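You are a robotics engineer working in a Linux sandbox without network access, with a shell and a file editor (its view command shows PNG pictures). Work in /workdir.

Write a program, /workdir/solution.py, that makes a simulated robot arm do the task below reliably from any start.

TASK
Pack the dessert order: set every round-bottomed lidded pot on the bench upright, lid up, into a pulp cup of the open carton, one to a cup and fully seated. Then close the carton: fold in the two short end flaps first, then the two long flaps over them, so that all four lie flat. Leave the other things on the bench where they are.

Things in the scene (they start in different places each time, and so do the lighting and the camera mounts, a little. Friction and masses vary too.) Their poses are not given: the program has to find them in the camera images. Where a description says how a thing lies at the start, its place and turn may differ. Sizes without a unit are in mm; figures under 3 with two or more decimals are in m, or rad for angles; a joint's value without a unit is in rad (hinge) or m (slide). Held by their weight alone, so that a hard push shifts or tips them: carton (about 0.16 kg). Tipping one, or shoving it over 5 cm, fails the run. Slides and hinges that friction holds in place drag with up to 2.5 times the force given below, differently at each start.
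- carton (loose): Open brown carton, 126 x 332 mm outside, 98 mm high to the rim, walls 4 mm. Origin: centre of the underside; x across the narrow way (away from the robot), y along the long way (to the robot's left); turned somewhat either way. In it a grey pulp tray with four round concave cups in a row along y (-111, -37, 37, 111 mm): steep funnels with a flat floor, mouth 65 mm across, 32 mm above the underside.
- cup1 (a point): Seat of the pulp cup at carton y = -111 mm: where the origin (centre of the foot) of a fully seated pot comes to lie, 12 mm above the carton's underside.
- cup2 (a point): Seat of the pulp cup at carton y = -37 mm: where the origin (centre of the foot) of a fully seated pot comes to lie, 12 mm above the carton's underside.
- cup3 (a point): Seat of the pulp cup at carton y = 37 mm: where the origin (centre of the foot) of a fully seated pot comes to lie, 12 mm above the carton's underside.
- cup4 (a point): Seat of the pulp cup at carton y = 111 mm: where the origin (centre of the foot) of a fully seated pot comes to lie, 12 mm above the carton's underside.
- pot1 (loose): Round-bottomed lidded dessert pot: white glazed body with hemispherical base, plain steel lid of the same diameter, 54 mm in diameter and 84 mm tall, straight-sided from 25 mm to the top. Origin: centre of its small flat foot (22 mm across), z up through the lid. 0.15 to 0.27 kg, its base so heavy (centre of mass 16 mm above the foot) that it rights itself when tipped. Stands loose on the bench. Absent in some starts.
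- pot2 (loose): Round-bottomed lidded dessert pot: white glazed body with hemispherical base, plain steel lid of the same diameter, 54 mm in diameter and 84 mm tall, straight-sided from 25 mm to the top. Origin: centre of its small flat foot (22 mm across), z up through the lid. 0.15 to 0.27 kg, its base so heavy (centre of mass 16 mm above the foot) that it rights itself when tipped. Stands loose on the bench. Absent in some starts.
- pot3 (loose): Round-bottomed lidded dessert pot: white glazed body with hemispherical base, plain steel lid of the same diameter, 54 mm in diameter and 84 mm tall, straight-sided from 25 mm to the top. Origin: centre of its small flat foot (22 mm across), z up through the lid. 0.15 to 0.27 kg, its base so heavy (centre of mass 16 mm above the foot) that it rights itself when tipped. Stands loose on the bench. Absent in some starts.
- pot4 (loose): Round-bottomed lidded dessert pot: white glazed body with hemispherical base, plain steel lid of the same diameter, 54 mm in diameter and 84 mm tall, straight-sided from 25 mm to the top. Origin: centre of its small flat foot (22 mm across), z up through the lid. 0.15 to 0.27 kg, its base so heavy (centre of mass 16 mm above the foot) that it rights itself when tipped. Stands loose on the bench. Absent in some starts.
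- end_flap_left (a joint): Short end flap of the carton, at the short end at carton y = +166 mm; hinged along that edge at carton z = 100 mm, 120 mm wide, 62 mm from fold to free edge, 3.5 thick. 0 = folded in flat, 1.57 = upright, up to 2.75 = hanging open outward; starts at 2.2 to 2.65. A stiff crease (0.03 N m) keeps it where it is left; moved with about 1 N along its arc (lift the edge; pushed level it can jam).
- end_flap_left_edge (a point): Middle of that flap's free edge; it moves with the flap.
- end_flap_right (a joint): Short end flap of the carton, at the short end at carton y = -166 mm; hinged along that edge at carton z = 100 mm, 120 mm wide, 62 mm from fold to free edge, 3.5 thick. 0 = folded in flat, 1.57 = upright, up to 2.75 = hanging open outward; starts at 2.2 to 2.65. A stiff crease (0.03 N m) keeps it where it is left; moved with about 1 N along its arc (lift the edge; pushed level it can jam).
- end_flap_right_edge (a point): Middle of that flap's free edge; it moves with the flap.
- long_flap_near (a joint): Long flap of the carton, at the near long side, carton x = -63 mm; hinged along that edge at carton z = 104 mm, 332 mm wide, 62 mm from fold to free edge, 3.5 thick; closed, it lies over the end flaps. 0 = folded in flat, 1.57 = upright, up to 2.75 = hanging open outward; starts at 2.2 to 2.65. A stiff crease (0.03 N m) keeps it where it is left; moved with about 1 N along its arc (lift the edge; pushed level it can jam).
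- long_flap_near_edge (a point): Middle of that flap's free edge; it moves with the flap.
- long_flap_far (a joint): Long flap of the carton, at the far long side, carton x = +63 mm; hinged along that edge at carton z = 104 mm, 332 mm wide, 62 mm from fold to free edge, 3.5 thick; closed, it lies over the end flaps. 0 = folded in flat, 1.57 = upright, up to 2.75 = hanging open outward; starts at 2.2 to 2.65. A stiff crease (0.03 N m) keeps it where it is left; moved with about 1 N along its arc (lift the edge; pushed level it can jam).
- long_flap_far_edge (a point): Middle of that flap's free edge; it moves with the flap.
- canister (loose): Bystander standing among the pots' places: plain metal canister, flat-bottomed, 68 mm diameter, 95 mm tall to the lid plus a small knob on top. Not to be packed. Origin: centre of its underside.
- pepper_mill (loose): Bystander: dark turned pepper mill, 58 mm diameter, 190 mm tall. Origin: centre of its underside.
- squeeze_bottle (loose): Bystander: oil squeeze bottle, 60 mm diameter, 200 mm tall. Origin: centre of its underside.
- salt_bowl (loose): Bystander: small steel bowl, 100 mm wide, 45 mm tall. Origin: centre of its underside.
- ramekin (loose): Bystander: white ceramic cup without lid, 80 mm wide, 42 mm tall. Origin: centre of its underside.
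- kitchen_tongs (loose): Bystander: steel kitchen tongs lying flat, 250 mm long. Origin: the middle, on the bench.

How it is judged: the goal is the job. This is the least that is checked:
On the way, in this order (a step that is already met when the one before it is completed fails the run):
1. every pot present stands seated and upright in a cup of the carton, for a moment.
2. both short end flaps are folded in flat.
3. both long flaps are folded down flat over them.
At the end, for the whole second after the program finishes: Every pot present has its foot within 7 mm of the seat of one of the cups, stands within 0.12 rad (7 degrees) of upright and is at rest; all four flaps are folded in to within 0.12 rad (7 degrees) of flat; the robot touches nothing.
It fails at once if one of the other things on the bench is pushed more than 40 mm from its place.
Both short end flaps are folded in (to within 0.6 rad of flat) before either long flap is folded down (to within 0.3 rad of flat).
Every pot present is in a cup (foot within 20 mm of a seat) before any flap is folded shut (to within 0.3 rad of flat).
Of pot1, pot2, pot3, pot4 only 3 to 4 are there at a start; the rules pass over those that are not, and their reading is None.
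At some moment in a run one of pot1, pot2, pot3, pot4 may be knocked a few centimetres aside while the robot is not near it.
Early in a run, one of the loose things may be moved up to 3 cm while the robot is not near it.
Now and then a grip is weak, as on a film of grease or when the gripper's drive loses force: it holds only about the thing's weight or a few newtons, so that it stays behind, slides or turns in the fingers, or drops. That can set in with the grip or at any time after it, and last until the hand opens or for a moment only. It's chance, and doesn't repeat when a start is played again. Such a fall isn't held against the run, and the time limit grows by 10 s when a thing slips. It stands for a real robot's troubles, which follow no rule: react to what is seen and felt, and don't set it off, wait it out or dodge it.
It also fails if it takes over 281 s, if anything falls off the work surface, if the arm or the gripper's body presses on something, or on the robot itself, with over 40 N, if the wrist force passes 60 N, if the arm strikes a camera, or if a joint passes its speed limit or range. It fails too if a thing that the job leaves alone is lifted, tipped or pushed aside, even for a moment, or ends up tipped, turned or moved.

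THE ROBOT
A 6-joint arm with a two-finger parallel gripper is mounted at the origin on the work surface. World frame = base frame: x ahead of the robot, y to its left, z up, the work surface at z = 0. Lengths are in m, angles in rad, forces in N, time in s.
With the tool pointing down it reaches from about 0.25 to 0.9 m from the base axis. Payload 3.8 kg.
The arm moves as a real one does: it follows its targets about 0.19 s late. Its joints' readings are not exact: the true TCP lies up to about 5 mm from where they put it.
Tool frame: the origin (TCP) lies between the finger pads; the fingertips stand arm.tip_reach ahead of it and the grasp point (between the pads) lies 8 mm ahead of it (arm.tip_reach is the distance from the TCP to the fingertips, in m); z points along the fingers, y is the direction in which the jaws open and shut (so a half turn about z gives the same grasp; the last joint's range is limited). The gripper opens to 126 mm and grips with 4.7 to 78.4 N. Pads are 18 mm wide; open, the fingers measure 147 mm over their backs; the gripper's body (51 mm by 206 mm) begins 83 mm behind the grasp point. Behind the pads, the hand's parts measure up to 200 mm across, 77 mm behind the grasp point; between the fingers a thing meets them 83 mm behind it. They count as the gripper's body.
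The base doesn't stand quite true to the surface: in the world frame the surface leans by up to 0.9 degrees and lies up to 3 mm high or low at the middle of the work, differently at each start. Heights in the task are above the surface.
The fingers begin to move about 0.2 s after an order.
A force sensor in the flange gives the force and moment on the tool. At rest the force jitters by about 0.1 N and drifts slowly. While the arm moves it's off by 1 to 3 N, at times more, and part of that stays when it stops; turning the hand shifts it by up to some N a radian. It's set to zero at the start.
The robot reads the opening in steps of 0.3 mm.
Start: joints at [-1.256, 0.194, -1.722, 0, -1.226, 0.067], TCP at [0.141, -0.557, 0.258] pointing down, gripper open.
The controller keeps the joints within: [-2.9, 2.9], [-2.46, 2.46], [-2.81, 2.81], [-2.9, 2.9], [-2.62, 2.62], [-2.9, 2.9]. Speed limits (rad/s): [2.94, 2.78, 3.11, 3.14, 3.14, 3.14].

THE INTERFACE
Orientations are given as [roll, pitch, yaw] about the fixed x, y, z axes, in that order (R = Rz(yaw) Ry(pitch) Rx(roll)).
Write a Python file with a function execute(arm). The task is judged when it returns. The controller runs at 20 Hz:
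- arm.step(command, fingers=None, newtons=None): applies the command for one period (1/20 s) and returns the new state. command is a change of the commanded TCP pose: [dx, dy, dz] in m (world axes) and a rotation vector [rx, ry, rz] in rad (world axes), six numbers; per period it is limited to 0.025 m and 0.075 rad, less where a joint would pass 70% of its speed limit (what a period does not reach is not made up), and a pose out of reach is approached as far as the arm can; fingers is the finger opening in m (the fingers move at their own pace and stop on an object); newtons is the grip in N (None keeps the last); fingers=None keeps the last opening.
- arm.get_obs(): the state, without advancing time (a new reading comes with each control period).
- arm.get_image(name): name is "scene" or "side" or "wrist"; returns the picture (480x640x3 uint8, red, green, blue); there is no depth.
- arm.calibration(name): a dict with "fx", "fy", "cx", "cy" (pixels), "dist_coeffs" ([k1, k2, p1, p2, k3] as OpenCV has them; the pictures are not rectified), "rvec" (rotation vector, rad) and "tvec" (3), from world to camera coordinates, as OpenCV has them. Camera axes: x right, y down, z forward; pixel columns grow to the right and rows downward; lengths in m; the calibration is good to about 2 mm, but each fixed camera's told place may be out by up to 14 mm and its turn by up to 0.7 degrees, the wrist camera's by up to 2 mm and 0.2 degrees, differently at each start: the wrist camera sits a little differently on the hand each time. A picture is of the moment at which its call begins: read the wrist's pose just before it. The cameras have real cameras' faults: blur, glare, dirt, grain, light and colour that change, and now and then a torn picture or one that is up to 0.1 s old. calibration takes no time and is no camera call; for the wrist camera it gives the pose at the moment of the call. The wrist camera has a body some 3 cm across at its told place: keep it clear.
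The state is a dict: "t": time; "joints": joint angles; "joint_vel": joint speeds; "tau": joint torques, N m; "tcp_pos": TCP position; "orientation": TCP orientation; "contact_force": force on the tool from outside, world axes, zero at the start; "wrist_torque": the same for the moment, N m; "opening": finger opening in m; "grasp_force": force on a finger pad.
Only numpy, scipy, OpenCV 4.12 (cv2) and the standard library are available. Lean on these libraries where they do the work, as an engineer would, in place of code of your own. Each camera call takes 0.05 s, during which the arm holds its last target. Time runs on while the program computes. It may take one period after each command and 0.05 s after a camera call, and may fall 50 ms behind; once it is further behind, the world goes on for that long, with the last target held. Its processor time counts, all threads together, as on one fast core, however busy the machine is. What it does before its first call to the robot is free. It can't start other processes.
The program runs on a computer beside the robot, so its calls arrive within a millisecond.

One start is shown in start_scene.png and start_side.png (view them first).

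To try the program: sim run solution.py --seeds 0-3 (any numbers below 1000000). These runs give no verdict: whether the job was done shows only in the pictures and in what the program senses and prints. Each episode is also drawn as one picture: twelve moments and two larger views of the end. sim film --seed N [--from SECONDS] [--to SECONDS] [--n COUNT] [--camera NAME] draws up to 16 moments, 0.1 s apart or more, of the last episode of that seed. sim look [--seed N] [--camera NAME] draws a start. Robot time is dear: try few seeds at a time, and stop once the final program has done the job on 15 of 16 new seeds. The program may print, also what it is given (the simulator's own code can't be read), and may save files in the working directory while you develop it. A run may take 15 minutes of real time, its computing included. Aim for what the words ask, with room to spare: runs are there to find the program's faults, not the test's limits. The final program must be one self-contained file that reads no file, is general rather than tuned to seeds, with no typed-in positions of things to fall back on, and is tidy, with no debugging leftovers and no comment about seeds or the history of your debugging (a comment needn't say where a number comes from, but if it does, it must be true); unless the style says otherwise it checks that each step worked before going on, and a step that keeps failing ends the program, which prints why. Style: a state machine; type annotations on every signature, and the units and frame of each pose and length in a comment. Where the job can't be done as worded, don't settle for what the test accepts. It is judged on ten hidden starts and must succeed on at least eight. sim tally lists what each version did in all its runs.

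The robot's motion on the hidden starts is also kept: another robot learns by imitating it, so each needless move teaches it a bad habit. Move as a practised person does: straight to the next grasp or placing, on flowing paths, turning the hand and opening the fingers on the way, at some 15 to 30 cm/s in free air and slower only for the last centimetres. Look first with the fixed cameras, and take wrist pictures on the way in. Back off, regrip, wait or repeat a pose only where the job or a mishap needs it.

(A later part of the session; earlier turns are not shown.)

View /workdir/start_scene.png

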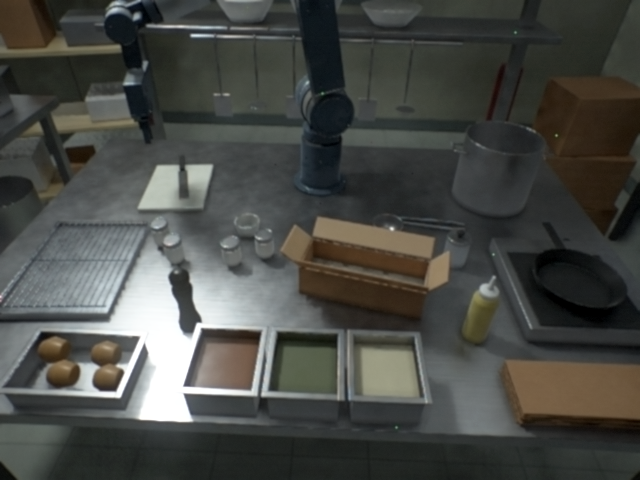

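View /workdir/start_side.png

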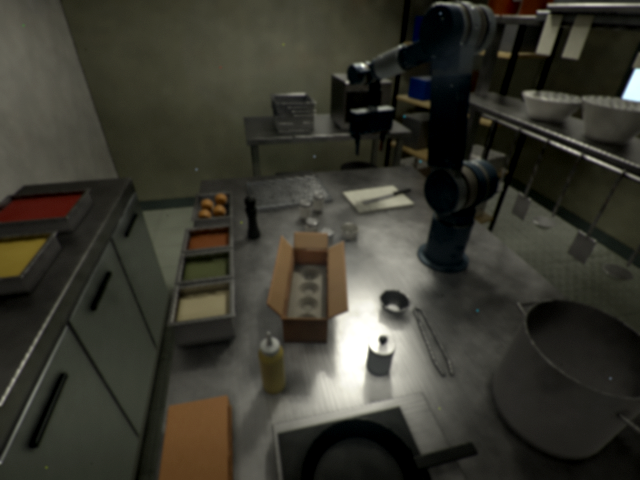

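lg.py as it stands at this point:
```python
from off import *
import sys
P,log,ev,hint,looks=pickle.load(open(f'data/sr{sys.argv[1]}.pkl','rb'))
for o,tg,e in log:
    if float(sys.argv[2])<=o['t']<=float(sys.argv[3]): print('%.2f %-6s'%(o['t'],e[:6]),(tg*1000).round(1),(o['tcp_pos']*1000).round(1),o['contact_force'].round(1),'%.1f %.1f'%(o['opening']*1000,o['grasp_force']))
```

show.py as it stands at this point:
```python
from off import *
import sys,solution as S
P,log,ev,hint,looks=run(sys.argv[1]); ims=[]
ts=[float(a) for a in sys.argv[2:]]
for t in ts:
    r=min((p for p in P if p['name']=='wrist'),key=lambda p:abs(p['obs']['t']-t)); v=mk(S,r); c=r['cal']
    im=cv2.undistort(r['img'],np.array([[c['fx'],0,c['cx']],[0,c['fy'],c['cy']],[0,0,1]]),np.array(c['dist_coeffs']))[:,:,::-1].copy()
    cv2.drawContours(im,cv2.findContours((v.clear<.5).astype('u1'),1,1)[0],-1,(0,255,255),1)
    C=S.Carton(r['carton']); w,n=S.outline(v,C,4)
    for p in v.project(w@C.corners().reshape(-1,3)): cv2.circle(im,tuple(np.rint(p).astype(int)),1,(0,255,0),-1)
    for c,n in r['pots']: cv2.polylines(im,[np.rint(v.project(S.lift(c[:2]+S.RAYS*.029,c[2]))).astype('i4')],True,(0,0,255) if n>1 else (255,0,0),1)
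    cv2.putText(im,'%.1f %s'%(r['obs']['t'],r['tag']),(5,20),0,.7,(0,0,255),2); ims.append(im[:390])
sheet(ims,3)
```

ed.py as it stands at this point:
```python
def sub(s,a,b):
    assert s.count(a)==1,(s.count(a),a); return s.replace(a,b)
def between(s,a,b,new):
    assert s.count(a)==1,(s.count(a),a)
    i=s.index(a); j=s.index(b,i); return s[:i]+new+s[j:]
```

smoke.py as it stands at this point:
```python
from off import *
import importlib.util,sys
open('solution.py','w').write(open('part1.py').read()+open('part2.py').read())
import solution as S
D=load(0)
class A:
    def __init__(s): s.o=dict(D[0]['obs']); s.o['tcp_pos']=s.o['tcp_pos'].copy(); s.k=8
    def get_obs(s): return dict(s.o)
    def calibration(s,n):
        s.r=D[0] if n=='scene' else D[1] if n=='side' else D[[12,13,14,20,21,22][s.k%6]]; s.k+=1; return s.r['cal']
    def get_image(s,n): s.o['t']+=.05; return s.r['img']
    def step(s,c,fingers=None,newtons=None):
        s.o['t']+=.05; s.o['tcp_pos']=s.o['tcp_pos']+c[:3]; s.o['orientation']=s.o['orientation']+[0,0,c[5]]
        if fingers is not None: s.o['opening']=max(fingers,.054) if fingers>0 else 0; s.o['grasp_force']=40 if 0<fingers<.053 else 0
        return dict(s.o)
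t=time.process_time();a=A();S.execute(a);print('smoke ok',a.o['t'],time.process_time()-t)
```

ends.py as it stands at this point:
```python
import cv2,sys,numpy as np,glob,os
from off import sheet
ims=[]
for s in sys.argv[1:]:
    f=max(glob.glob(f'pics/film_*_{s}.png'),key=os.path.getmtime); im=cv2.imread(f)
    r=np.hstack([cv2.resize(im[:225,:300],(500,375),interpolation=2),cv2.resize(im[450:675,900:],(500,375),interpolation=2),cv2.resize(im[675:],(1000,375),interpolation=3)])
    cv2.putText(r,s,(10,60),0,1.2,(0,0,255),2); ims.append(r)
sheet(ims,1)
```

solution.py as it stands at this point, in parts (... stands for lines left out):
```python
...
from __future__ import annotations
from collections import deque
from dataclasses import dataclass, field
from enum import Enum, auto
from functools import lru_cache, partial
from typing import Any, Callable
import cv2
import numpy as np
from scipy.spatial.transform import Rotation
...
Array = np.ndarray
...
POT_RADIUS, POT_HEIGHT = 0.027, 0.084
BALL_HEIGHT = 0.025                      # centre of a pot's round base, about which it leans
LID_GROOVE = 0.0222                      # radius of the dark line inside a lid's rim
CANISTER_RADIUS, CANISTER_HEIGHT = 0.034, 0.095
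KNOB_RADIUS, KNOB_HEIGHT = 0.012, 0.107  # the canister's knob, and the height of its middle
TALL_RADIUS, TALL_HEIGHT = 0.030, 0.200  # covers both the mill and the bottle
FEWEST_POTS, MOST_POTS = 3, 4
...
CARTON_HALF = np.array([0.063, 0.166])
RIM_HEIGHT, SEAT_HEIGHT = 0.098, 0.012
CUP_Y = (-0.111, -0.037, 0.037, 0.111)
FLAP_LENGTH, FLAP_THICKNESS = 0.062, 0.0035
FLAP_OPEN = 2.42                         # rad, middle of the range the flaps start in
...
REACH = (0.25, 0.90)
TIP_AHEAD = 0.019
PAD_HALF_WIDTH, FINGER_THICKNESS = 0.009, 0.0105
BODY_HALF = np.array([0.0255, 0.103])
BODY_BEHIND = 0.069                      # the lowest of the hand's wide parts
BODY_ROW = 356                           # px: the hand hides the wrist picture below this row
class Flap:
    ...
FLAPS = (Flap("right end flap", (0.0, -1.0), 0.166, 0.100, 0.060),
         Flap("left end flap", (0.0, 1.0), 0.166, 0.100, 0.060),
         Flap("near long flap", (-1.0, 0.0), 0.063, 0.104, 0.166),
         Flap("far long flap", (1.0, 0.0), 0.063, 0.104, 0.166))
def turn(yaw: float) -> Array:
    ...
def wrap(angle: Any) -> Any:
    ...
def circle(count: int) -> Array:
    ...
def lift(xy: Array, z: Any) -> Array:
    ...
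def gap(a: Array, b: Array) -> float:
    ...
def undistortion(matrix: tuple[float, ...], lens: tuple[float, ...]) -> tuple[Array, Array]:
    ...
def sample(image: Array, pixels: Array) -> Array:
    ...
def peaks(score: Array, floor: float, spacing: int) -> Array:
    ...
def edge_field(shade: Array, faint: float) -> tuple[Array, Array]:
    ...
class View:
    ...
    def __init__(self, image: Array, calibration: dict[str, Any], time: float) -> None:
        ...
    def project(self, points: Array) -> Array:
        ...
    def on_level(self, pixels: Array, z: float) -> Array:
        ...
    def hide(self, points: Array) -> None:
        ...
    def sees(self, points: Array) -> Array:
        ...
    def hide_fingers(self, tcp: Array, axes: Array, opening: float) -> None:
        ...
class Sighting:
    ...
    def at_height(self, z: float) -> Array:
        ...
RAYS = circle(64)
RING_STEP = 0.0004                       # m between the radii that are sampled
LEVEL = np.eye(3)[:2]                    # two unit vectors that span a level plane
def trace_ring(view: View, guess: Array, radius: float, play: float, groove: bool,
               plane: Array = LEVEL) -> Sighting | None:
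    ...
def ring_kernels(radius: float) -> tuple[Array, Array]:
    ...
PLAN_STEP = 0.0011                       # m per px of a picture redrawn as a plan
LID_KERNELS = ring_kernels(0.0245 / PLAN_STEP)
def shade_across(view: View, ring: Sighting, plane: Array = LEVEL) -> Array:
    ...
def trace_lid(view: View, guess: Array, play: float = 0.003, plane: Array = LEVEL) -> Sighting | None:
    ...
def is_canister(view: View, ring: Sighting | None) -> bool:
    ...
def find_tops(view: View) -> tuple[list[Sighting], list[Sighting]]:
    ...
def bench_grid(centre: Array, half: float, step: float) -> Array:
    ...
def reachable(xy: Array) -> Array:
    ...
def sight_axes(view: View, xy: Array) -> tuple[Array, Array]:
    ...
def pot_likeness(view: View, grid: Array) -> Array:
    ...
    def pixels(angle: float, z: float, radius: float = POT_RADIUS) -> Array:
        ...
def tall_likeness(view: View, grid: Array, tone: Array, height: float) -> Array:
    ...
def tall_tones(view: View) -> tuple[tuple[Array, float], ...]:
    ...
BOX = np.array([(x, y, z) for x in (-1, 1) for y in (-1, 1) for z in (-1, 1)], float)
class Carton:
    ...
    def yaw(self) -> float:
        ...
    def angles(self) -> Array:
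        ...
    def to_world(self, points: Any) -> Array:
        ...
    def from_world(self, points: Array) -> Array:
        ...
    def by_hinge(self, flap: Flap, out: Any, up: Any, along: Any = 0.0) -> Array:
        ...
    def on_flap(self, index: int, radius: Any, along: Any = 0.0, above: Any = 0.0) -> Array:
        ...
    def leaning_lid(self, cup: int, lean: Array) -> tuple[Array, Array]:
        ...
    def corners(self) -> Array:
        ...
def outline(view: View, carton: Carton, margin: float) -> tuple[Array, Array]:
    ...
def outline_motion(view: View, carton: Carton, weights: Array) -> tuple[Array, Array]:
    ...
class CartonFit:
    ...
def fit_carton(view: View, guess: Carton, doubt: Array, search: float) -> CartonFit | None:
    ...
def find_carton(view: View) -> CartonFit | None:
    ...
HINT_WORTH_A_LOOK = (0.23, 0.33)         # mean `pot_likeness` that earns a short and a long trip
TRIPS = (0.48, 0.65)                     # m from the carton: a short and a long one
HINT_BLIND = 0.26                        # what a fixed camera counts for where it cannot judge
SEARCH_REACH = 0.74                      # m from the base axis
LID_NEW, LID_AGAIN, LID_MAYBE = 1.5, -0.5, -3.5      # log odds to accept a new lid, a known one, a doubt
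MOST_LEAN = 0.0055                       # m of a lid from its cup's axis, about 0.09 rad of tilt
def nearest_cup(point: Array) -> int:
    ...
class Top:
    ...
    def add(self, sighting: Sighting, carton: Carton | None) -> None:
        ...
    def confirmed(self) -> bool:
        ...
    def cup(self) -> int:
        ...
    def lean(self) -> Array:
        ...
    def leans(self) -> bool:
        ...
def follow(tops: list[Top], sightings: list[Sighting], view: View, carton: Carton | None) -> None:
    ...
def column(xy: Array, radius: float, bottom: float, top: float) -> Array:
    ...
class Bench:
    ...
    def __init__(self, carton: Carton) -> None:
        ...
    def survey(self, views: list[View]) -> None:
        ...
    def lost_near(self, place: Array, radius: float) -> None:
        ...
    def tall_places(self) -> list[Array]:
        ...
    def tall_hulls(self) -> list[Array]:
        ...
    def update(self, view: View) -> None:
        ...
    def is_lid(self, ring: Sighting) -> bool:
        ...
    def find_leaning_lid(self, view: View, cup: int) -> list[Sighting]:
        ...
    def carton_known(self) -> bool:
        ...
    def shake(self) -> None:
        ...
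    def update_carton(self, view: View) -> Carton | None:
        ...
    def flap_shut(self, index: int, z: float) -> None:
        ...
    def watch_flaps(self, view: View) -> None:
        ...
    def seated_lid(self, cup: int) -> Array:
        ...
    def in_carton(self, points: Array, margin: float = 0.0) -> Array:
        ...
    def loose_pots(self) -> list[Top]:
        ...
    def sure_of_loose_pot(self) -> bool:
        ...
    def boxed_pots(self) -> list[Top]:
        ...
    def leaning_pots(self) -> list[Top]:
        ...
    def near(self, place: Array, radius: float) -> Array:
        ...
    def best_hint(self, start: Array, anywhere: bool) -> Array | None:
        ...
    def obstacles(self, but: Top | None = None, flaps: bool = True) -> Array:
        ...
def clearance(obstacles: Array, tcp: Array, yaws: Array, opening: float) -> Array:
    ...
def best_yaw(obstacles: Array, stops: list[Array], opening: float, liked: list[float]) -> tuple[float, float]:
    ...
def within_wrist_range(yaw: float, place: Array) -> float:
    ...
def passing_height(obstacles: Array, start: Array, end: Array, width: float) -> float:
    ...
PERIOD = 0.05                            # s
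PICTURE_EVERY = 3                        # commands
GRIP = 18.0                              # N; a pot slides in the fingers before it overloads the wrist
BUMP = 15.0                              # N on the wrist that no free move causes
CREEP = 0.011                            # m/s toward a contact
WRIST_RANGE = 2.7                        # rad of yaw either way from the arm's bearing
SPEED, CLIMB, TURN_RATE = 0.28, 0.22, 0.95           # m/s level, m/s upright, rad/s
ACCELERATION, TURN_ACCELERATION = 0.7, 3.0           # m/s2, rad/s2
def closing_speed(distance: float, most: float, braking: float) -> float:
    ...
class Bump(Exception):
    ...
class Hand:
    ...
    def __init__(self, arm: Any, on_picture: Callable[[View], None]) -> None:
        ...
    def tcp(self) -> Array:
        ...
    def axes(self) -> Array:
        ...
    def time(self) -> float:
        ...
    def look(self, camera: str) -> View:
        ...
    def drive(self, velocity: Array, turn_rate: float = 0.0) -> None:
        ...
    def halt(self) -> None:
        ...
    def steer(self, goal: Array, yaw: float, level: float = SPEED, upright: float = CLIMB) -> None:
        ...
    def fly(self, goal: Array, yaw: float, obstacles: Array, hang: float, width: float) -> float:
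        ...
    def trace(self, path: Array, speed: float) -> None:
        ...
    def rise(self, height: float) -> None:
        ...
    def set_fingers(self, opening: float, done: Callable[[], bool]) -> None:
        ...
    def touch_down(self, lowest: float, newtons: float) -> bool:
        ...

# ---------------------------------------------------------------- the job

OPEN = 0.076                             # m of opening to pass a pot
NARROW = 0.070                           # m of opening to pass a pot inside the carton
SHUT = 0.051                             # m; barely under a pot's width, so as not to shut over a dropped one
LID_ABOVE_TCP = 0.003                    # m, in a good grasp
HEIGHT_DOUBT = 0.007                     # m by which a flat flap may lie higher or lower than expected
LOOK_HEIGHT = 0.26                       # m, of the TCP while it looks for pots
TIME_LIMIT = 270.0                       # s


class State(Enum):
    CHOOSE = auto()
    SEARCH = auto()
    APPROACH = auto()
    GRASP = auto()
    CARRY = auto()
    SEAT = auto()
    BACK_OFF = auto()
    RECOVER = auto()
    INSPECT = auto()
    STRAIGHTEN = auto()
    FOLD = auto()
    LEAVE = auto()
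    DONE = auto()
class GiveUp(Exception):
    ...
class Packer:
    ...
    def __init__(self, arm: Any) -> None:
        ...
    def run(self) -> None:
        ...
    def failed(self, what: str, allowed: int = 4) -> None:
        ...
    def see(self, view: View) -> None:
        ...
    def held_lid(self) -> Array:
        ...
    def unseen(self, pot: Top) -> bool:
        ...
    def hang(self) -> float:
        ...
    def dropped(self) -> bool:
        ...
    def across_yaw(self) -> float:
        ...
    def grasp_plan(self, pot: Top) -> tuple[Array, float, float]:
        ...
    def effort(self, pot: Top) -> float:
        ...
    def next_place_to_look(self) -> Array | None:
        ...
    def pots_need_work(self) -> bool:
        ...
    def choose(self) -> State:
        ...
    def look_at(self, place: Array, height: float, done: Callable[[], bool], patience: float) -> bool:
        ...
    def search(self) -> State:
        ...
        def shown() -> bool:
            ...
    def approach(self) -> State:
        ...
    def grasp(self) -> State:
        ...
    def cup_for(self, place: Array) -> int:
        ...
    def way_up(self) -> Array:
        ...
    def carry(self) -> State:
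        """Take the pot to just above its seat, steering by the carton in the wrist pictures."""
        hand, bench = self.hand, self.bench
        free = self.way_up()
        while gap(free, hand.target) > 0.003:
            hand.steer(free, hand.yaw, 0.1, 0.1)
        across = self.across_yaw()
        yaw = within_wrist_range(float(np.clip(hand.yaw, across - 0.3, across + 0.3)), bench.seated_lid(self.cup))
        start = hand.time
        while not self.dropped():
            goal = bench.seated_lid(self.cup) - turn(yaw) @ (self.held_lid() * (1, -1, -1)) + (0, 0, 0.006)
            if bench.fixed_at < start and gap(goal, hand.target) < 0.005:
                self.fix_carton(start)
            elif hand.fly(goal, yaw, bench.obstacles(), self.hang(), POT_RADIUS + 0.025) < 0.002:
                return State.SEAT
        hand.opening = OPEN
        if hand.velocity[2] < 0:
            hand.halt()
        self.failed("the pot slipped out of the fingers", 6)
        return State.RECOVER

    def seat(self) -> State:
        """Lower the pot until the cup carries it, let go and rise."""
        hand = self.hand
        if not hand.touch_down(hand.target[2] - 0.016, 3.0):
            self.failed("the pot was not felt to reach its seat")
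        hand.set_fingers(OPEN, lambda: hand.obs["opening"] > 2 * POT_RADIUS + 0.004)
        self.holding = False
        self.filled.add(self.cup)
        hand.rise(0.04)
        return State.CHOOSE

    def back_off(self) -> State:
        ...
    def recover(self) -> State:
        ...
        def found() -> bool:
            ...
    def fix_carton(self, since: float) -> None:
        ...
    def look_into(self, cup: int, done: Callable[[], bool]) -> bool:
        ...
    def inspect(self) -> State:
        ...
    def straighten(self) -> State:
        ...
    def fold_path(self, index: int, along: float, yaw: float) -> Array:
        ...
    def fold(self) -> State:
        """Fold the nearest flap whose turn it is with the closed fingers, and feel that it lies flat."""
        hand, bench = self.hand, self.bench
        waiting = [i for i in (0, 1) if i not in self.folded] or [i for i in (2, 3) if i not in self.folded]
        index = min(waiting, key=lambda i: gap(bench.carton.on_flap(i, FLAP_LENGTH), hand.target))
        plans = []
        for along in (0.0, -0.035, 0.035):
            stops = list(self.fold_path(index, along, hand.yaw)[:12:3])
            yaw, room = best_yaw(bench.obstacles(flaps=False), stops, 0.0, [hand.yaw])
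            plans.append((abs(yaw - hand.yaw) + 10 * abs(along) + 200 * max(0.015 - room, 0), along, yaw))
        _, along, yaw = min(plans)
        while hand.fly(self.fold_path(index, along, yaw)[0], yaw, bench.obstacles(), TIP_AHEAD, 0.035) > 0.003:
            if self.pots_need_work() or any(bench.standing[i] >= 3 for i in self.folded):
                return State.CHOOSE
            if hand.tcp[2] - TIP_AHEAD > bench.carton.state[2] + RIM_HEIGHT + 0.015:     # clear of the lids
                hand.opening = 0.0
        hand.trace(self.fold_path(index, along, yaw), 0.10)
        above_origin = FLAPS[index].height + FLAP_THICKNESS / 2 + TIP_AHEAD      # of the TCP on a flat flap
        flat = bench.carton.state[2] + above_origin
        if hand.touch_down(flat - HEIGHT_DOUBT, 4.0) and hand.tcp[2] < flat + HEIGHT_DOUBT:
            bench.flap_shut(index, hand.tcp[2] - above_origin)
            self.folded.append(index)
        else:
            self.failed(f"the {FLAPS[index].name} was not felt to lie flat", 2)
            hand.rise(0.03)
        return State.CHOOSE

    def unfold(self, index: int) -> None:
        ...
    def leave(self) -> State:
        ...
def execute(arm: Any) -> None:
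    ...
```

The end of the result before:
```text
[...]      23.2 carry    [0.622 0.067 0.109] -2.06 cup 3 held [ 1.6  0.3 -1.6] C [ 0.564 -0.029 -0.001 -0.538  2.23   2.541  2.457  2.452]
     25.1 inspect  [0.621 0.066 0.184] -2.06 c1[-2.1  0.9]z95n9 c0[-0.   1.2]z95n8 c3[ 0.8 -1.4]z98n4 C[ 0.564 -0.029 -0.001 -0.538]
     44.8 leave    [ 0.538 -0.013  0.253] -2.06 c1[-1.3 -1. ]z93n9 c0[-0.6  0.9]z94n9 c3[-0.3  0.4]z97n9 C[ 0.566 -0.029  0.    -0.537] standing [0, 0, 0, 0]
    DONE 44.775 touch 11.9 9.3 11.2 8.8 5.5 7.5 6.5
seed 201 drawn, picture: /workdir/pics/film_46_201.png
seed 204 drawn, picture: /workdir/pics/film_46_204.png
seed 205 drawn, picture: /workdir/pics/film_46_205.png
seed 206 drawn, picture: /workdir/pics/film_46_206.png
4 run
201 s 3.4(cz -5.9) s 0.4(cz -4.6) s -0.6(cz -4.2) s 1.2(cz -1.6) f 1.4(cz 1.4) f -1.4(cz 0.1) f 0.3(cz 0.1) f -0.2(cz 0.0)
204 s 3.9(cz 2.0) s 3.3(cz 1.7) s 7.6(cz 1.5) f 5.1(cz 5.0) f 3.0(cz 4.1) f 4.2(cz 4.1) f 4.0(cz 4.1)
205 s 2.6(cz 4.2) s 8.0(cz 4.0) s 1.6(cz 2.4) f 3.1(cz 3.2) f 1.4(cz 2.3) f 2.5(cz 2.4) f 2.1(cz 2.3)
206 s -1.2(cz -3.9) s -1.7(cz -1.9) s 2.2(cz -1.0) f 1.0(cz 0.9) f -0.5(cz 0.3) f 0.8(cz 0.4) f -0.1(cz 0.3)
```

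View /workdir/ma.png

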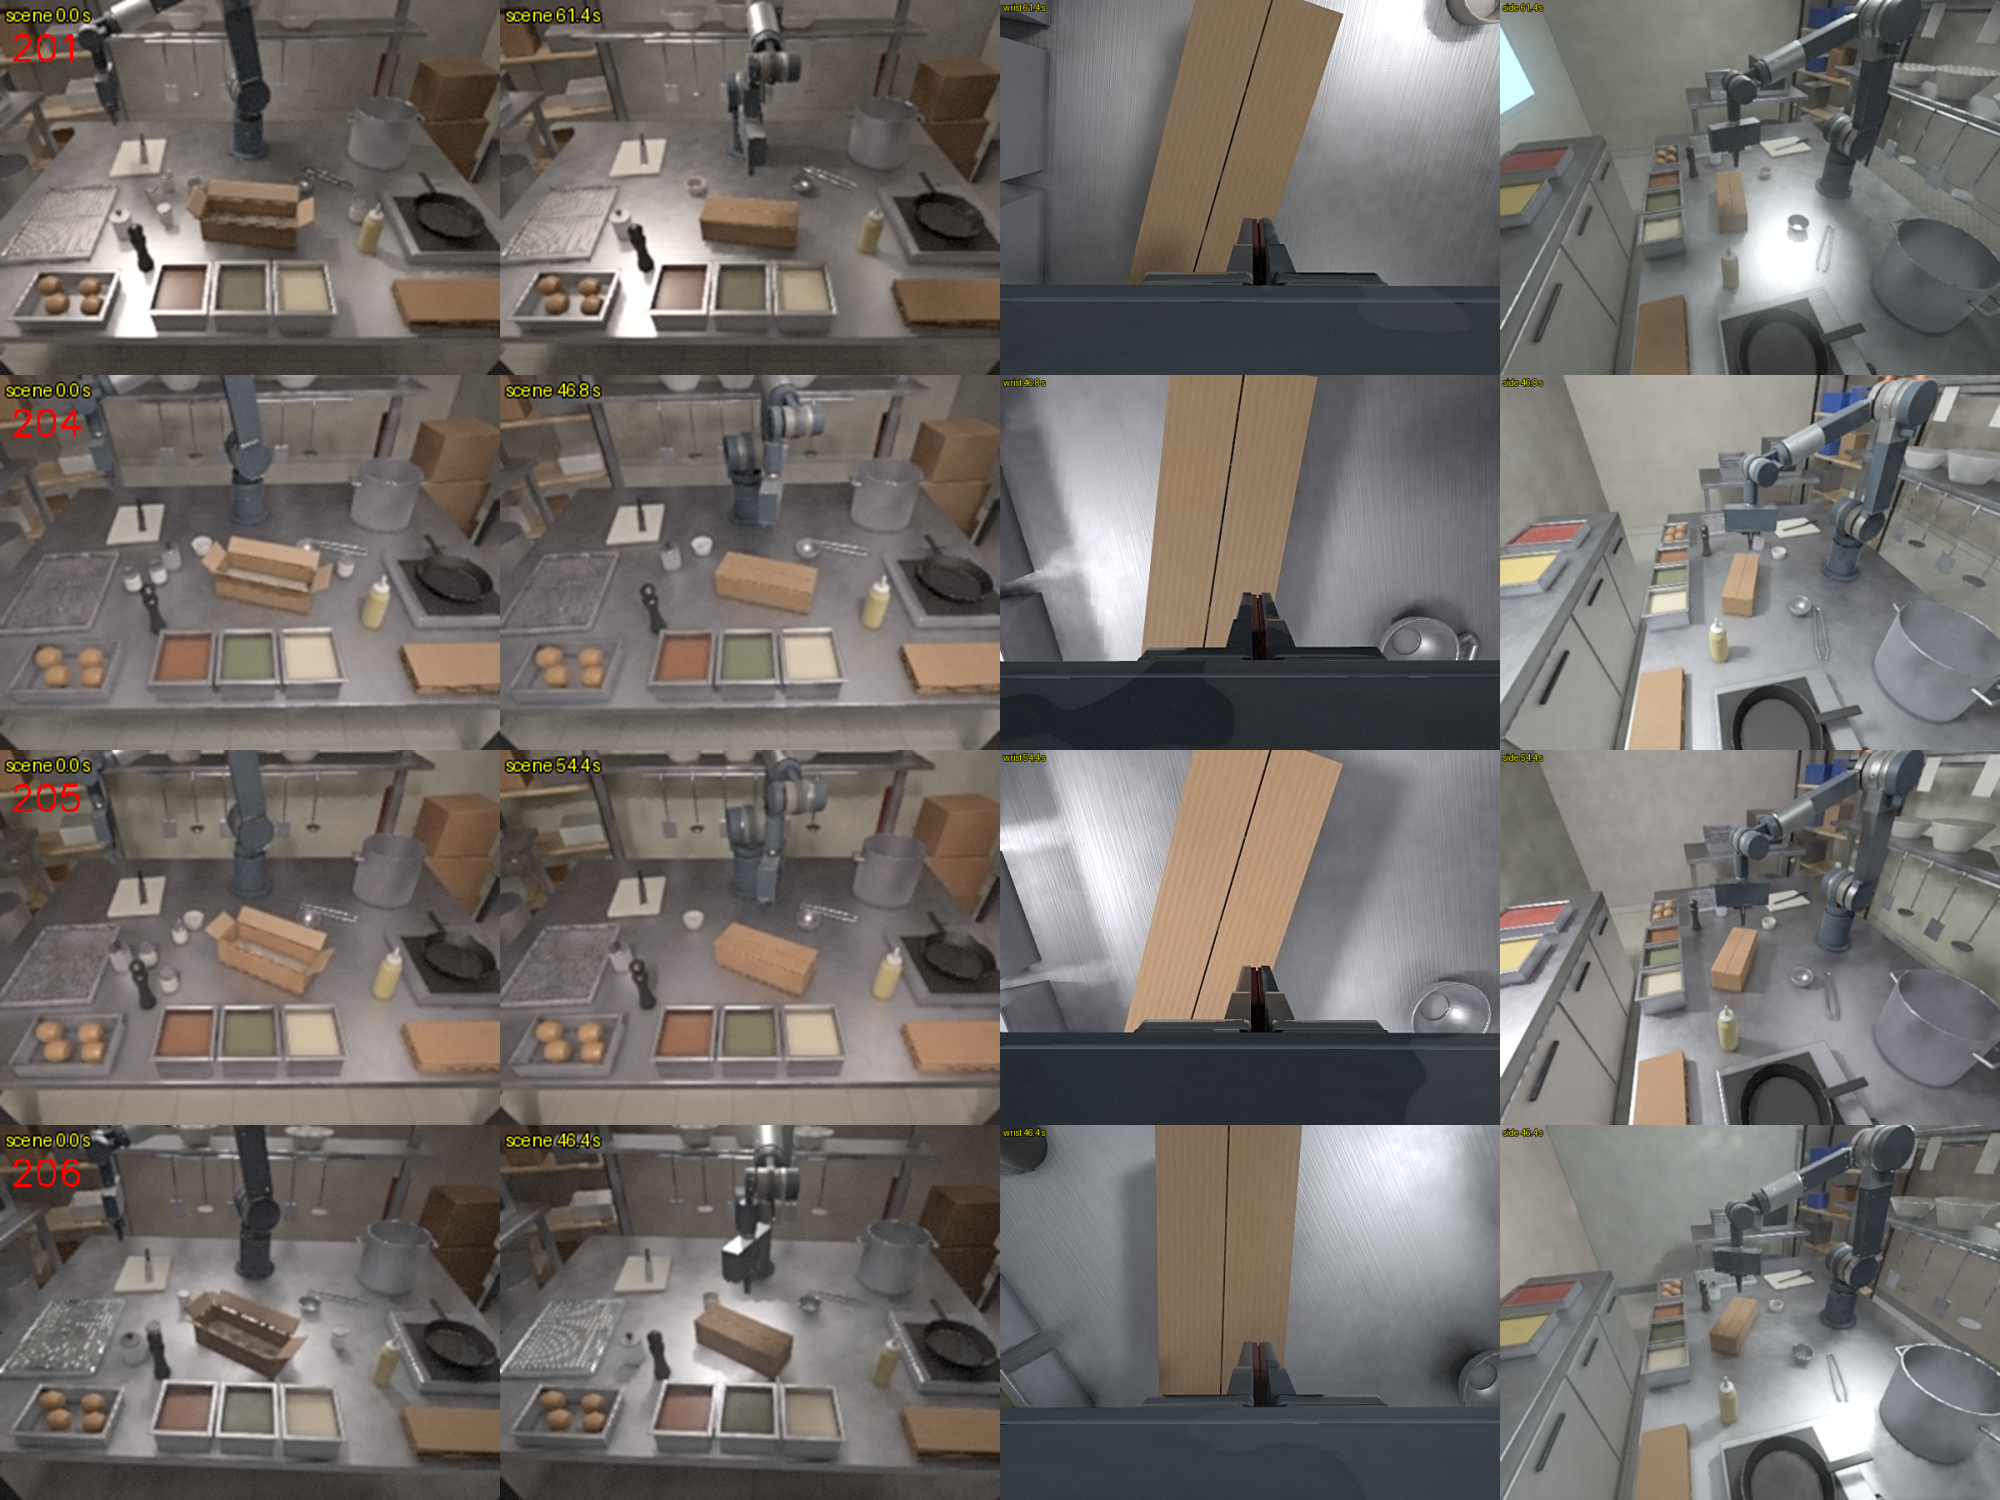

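```bash
cd /workdir && python3 lg.py 205 9.6 12.6 | cut -c1-120 | awk 'NR%2==0'; python3 show.py 205 8.4 8.8 9.2 9.6 10.0 10.4 12.6 13.0 17.2
```

View /workdir/ma.png

```text
9.67 carry  [528.2  31.4 208. ] [531.7  20.6 254.2] [-0.9 -0.1 -2.3] 53.6 18.0
9.82 carry  [527.6  33.6 177.9] [531.4  29.2 223.3] [-0.8 -2.1 -2.3] 53.6 18.0
9.92 carry  [527.4  33.9 158.2] [530.3  31.8 203. ] [-1.7 -1.9 -1.8] 53.6 18.0
10.07 carry  [527.4  33.7 142.4] [529.7  33.4 175.9] [-0.7 -0.8 -2.7] 53.6 18.0
10.22 carry  [527.4  33.6 127.3] [530.2  33.6 154. ] [ 1.2 -0.9 -1.9] 53.6 18.0
10.32 carry  [527.4  33.6 117.4] [529.   33.4 140.6] [-0.7 -0.9 -1.9] 53.6 18.0
10.47 carry  [527.4  33.5 110.4] [527.9  33.3 124.4] [-1.5 -0.9 -1.4] 53.6 18.0
10.62 seat   [527.4  33.5 107.6] [527.7  33.3 114.2] [-0.6 -0.9 -1.7] 53.6 18.0
10.72 seat   [527.4  33.5 106.5] [527.5  33.2 110.6] [-0.8 -1.3 -2.3] 53.6 18.0
10.82 seat   [527.4  33.5 105.4] [527.8  33.3 109.1] [-1.  -0.4 -1.6] 53.6 18.0
10.92 seat   [527.4  33.5 104.3] [528.   33.3 108. ] [-0.8 -0.7 -1.7] 53.6 18.0
11.02 seat   [527.4  33.5 103.2] [527.9  33.3 106.8] [-0.6 -0.7 -1.7] 53.6 18.0
11.12 seat   [527.4  33.5 102.1] [527.7  33.3 105.5] [-0.4 -1.  -1.4] 53.6 18.0
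11.22 seat   [527.4  33.5 101. ] [527.7  33.3 104.2] [-1.1 -0.9 -1.4] 53.6 18.0
11.32 seat   [527.4  33.5  99.9] [527.6  33.3 103.1] [-0.3 -1.2 -1.3] 53.6 18.0
11.42 seat   [527.4  33.5  98.8] [527.6  33.2 101.9] [-0.6 -0.2 -1.1] 53.6 18.0
11.52 seat   [527.4  33.5  97.7] [527.6  33.2 100.8] [-0.3 -1.  -1.1] 53.6 18.0
11.62 seat   [527.4  33.5  96.6] [527.6  33.2  99.7] [-1.  -0.9 -2. ] 53.6 18.0
11.72 seat   [527.4  33.5  95.5] [527.6  33.2  98.6] [-1.  -1.2 -1.7] 53.6 18.0
11.82 seat   [527.4  33.5  94.4] [527.6  33.3  97.5] [-0.9 -0.2 -1.3] 53.6 18.0
11.92 seat   [527.4  33.5  93.3] [527.8  33.3  96.5] [ 0.2 -1.8  0.9] 53.6 18.0
12.02 seat   [528.   33.3  96.1] [528.   33.3  96. ] [-2.3 -1.7 17.3] 53.6 18.1
12.12 seat   [528.   33.3  96.1] [528.   33.3  95.9] [-2.2 -1.8 19.4] 53.6 18.1
12.27 seat   [528.   33.3  96.1] [527.6  33.2  95.6] [-2.2 -1.1 -0.3] 58.5 0.0
12.42 seat   [528.   33.3 110.3] [527.8  33.3  95.7] [ 0.1 -0.8 -0.4] 74.9 0.0
12.52 seat   [528.   33.3 135.2] [523.9  32.7  97.8] [-0.7 -1.  -2.2] 75.7 0.0
```

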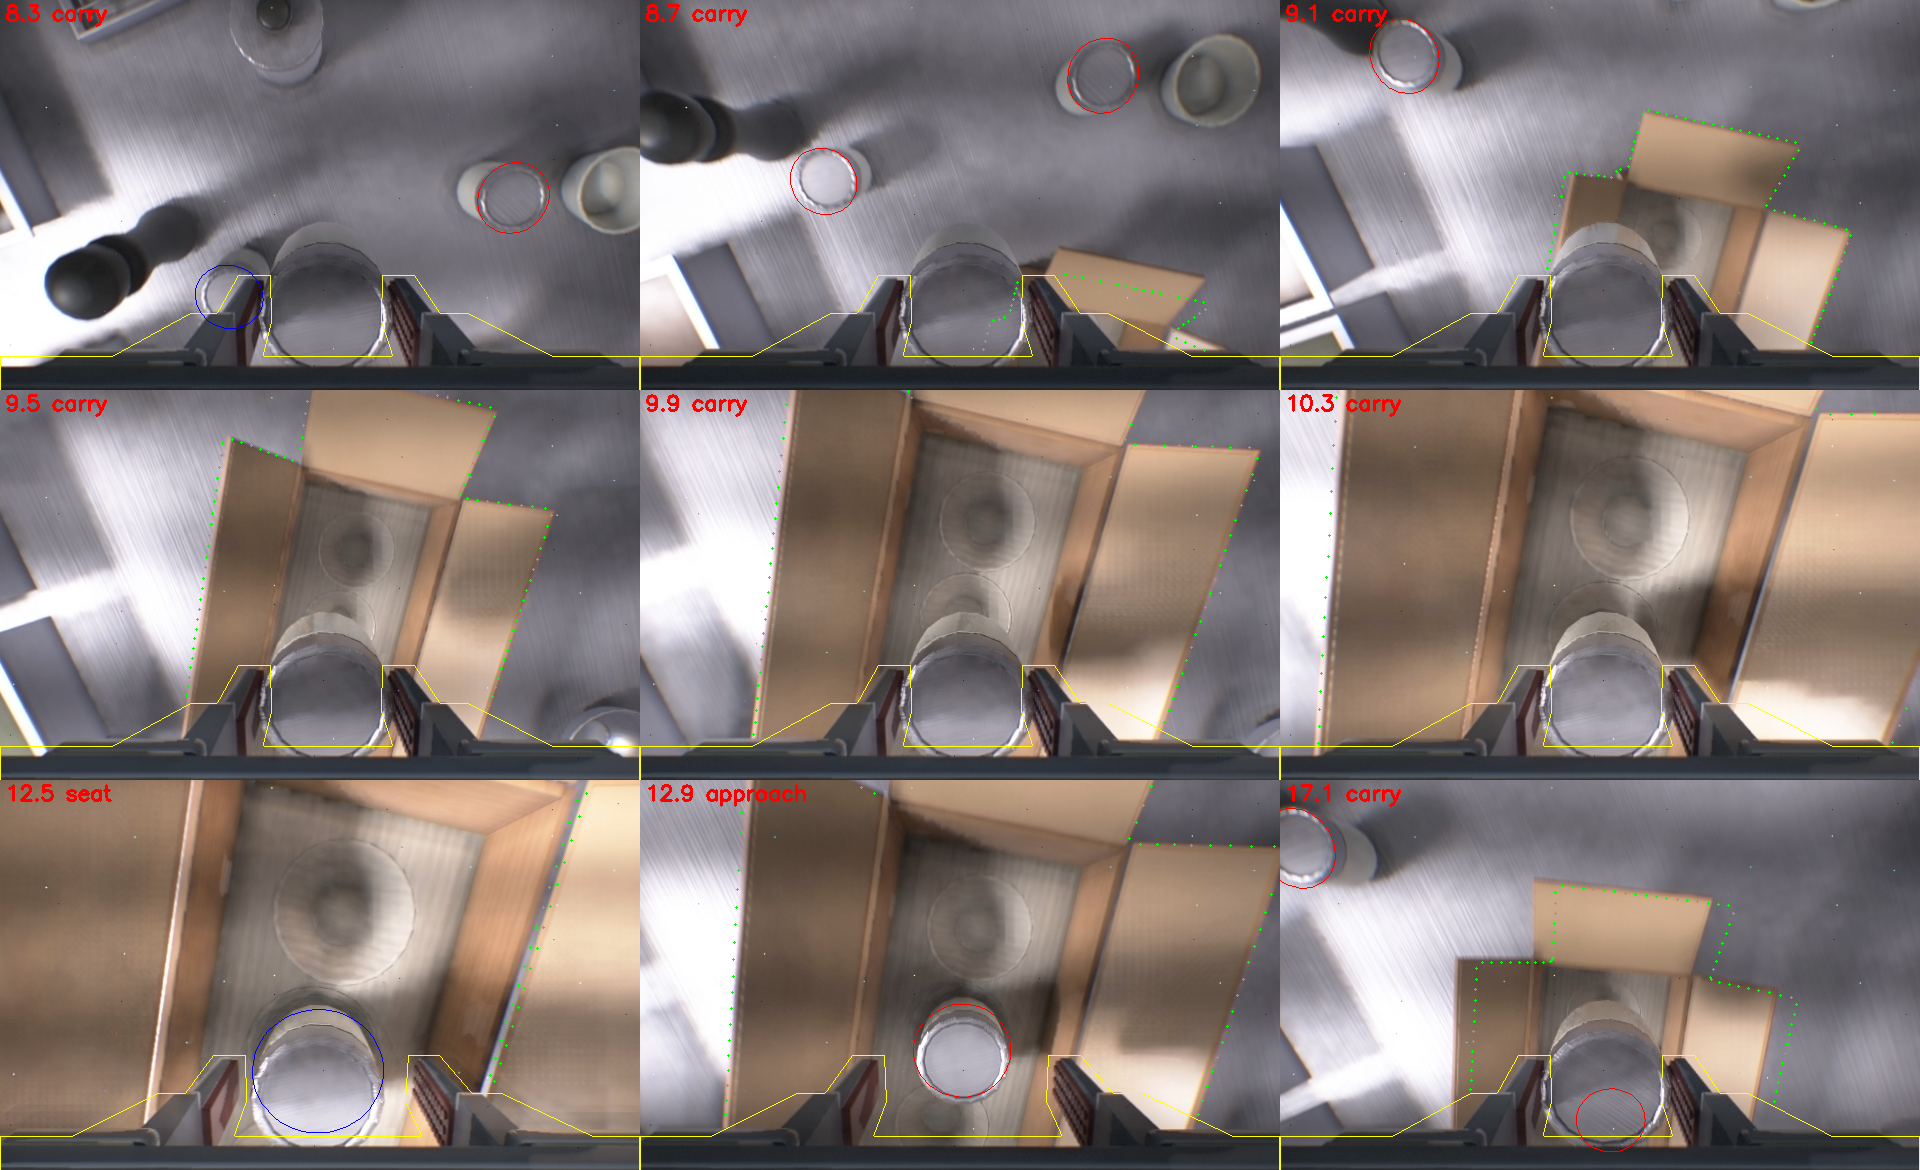

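```bash
cd /workdir && cat > p.py <<'E'
from ed import *
s=open('part2.py').read()
s=sub(s,"(1, -1, -1)) + (0, 0, 0.006)","(1, -1, -1)) + (0, 0, SEAT_DOUBT)")
s=sub(s,"hand.target[2] - 0.016, 3.0","hand.target[2] - 2 * SEAT_DOUBT - 0.002, 3.0")
s=sub(s,"HEIGHT_DOUBT = 0.007                     # m by which a flat flap may lie higher or lower than expected\n","SEAT_DOUBT, FLAP_DOUBT = 0.009, 0.007     # m by which a seat, and a flat flap, may be off their expected height\n".replace("0.007     #","0.007    #"))
s=s.replace("HEIGHT_DOUBT","FLAP_DOUBT")
open('part2.py','w').write(s)
E
python3 p.py && python3 smoke.py > sm.log && awk 'length>120{print FILENAME": "FNR}' solution.py; tail -1 sm.log; md5sum solution.py; sim run solution.py --seeds 300-303 | grep -v drawn | cut -c1-170; python3 ends.py 300 301 302 303
```

View /workdir/ma.png

```text
smoke ok 44.84999999999959 8.911373148000001
01615a016162dc568fdcd53610068225  solution.py
seed 300: ran (56.53 s, 0.68 s of it while the program computed)
  peaks (forces smoothed over 0.04 s; joint_speed as a share of its limit): {'wrist_N': 23.4, 'joint_speed': 0.26}
seed 301: ran (56.13 s, 0.68 s of it while the program computed)
  peaks (forces smoothed over 0.04 s; joint_speed as a share of its limit): {'wrist_N': 19.59, 'joint_speed': 0.24}
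seed 302: ran (50.93 s, 0.68 s of it while the program computed)
  peaks (forces smoothed over 0.04 s; joint_speed as a share of its limit): {'wrist_N': 24.37, 'joint_speed': 0.43}
seed 303: ran (57.3 s, 0.75 s of it while the program computed)
  peaks (forces smoothed over 0.04 s; joint_speed as a share of its limit): {'wrist_N': 20.07, 'joint_speed': 0.26}
4 run
```

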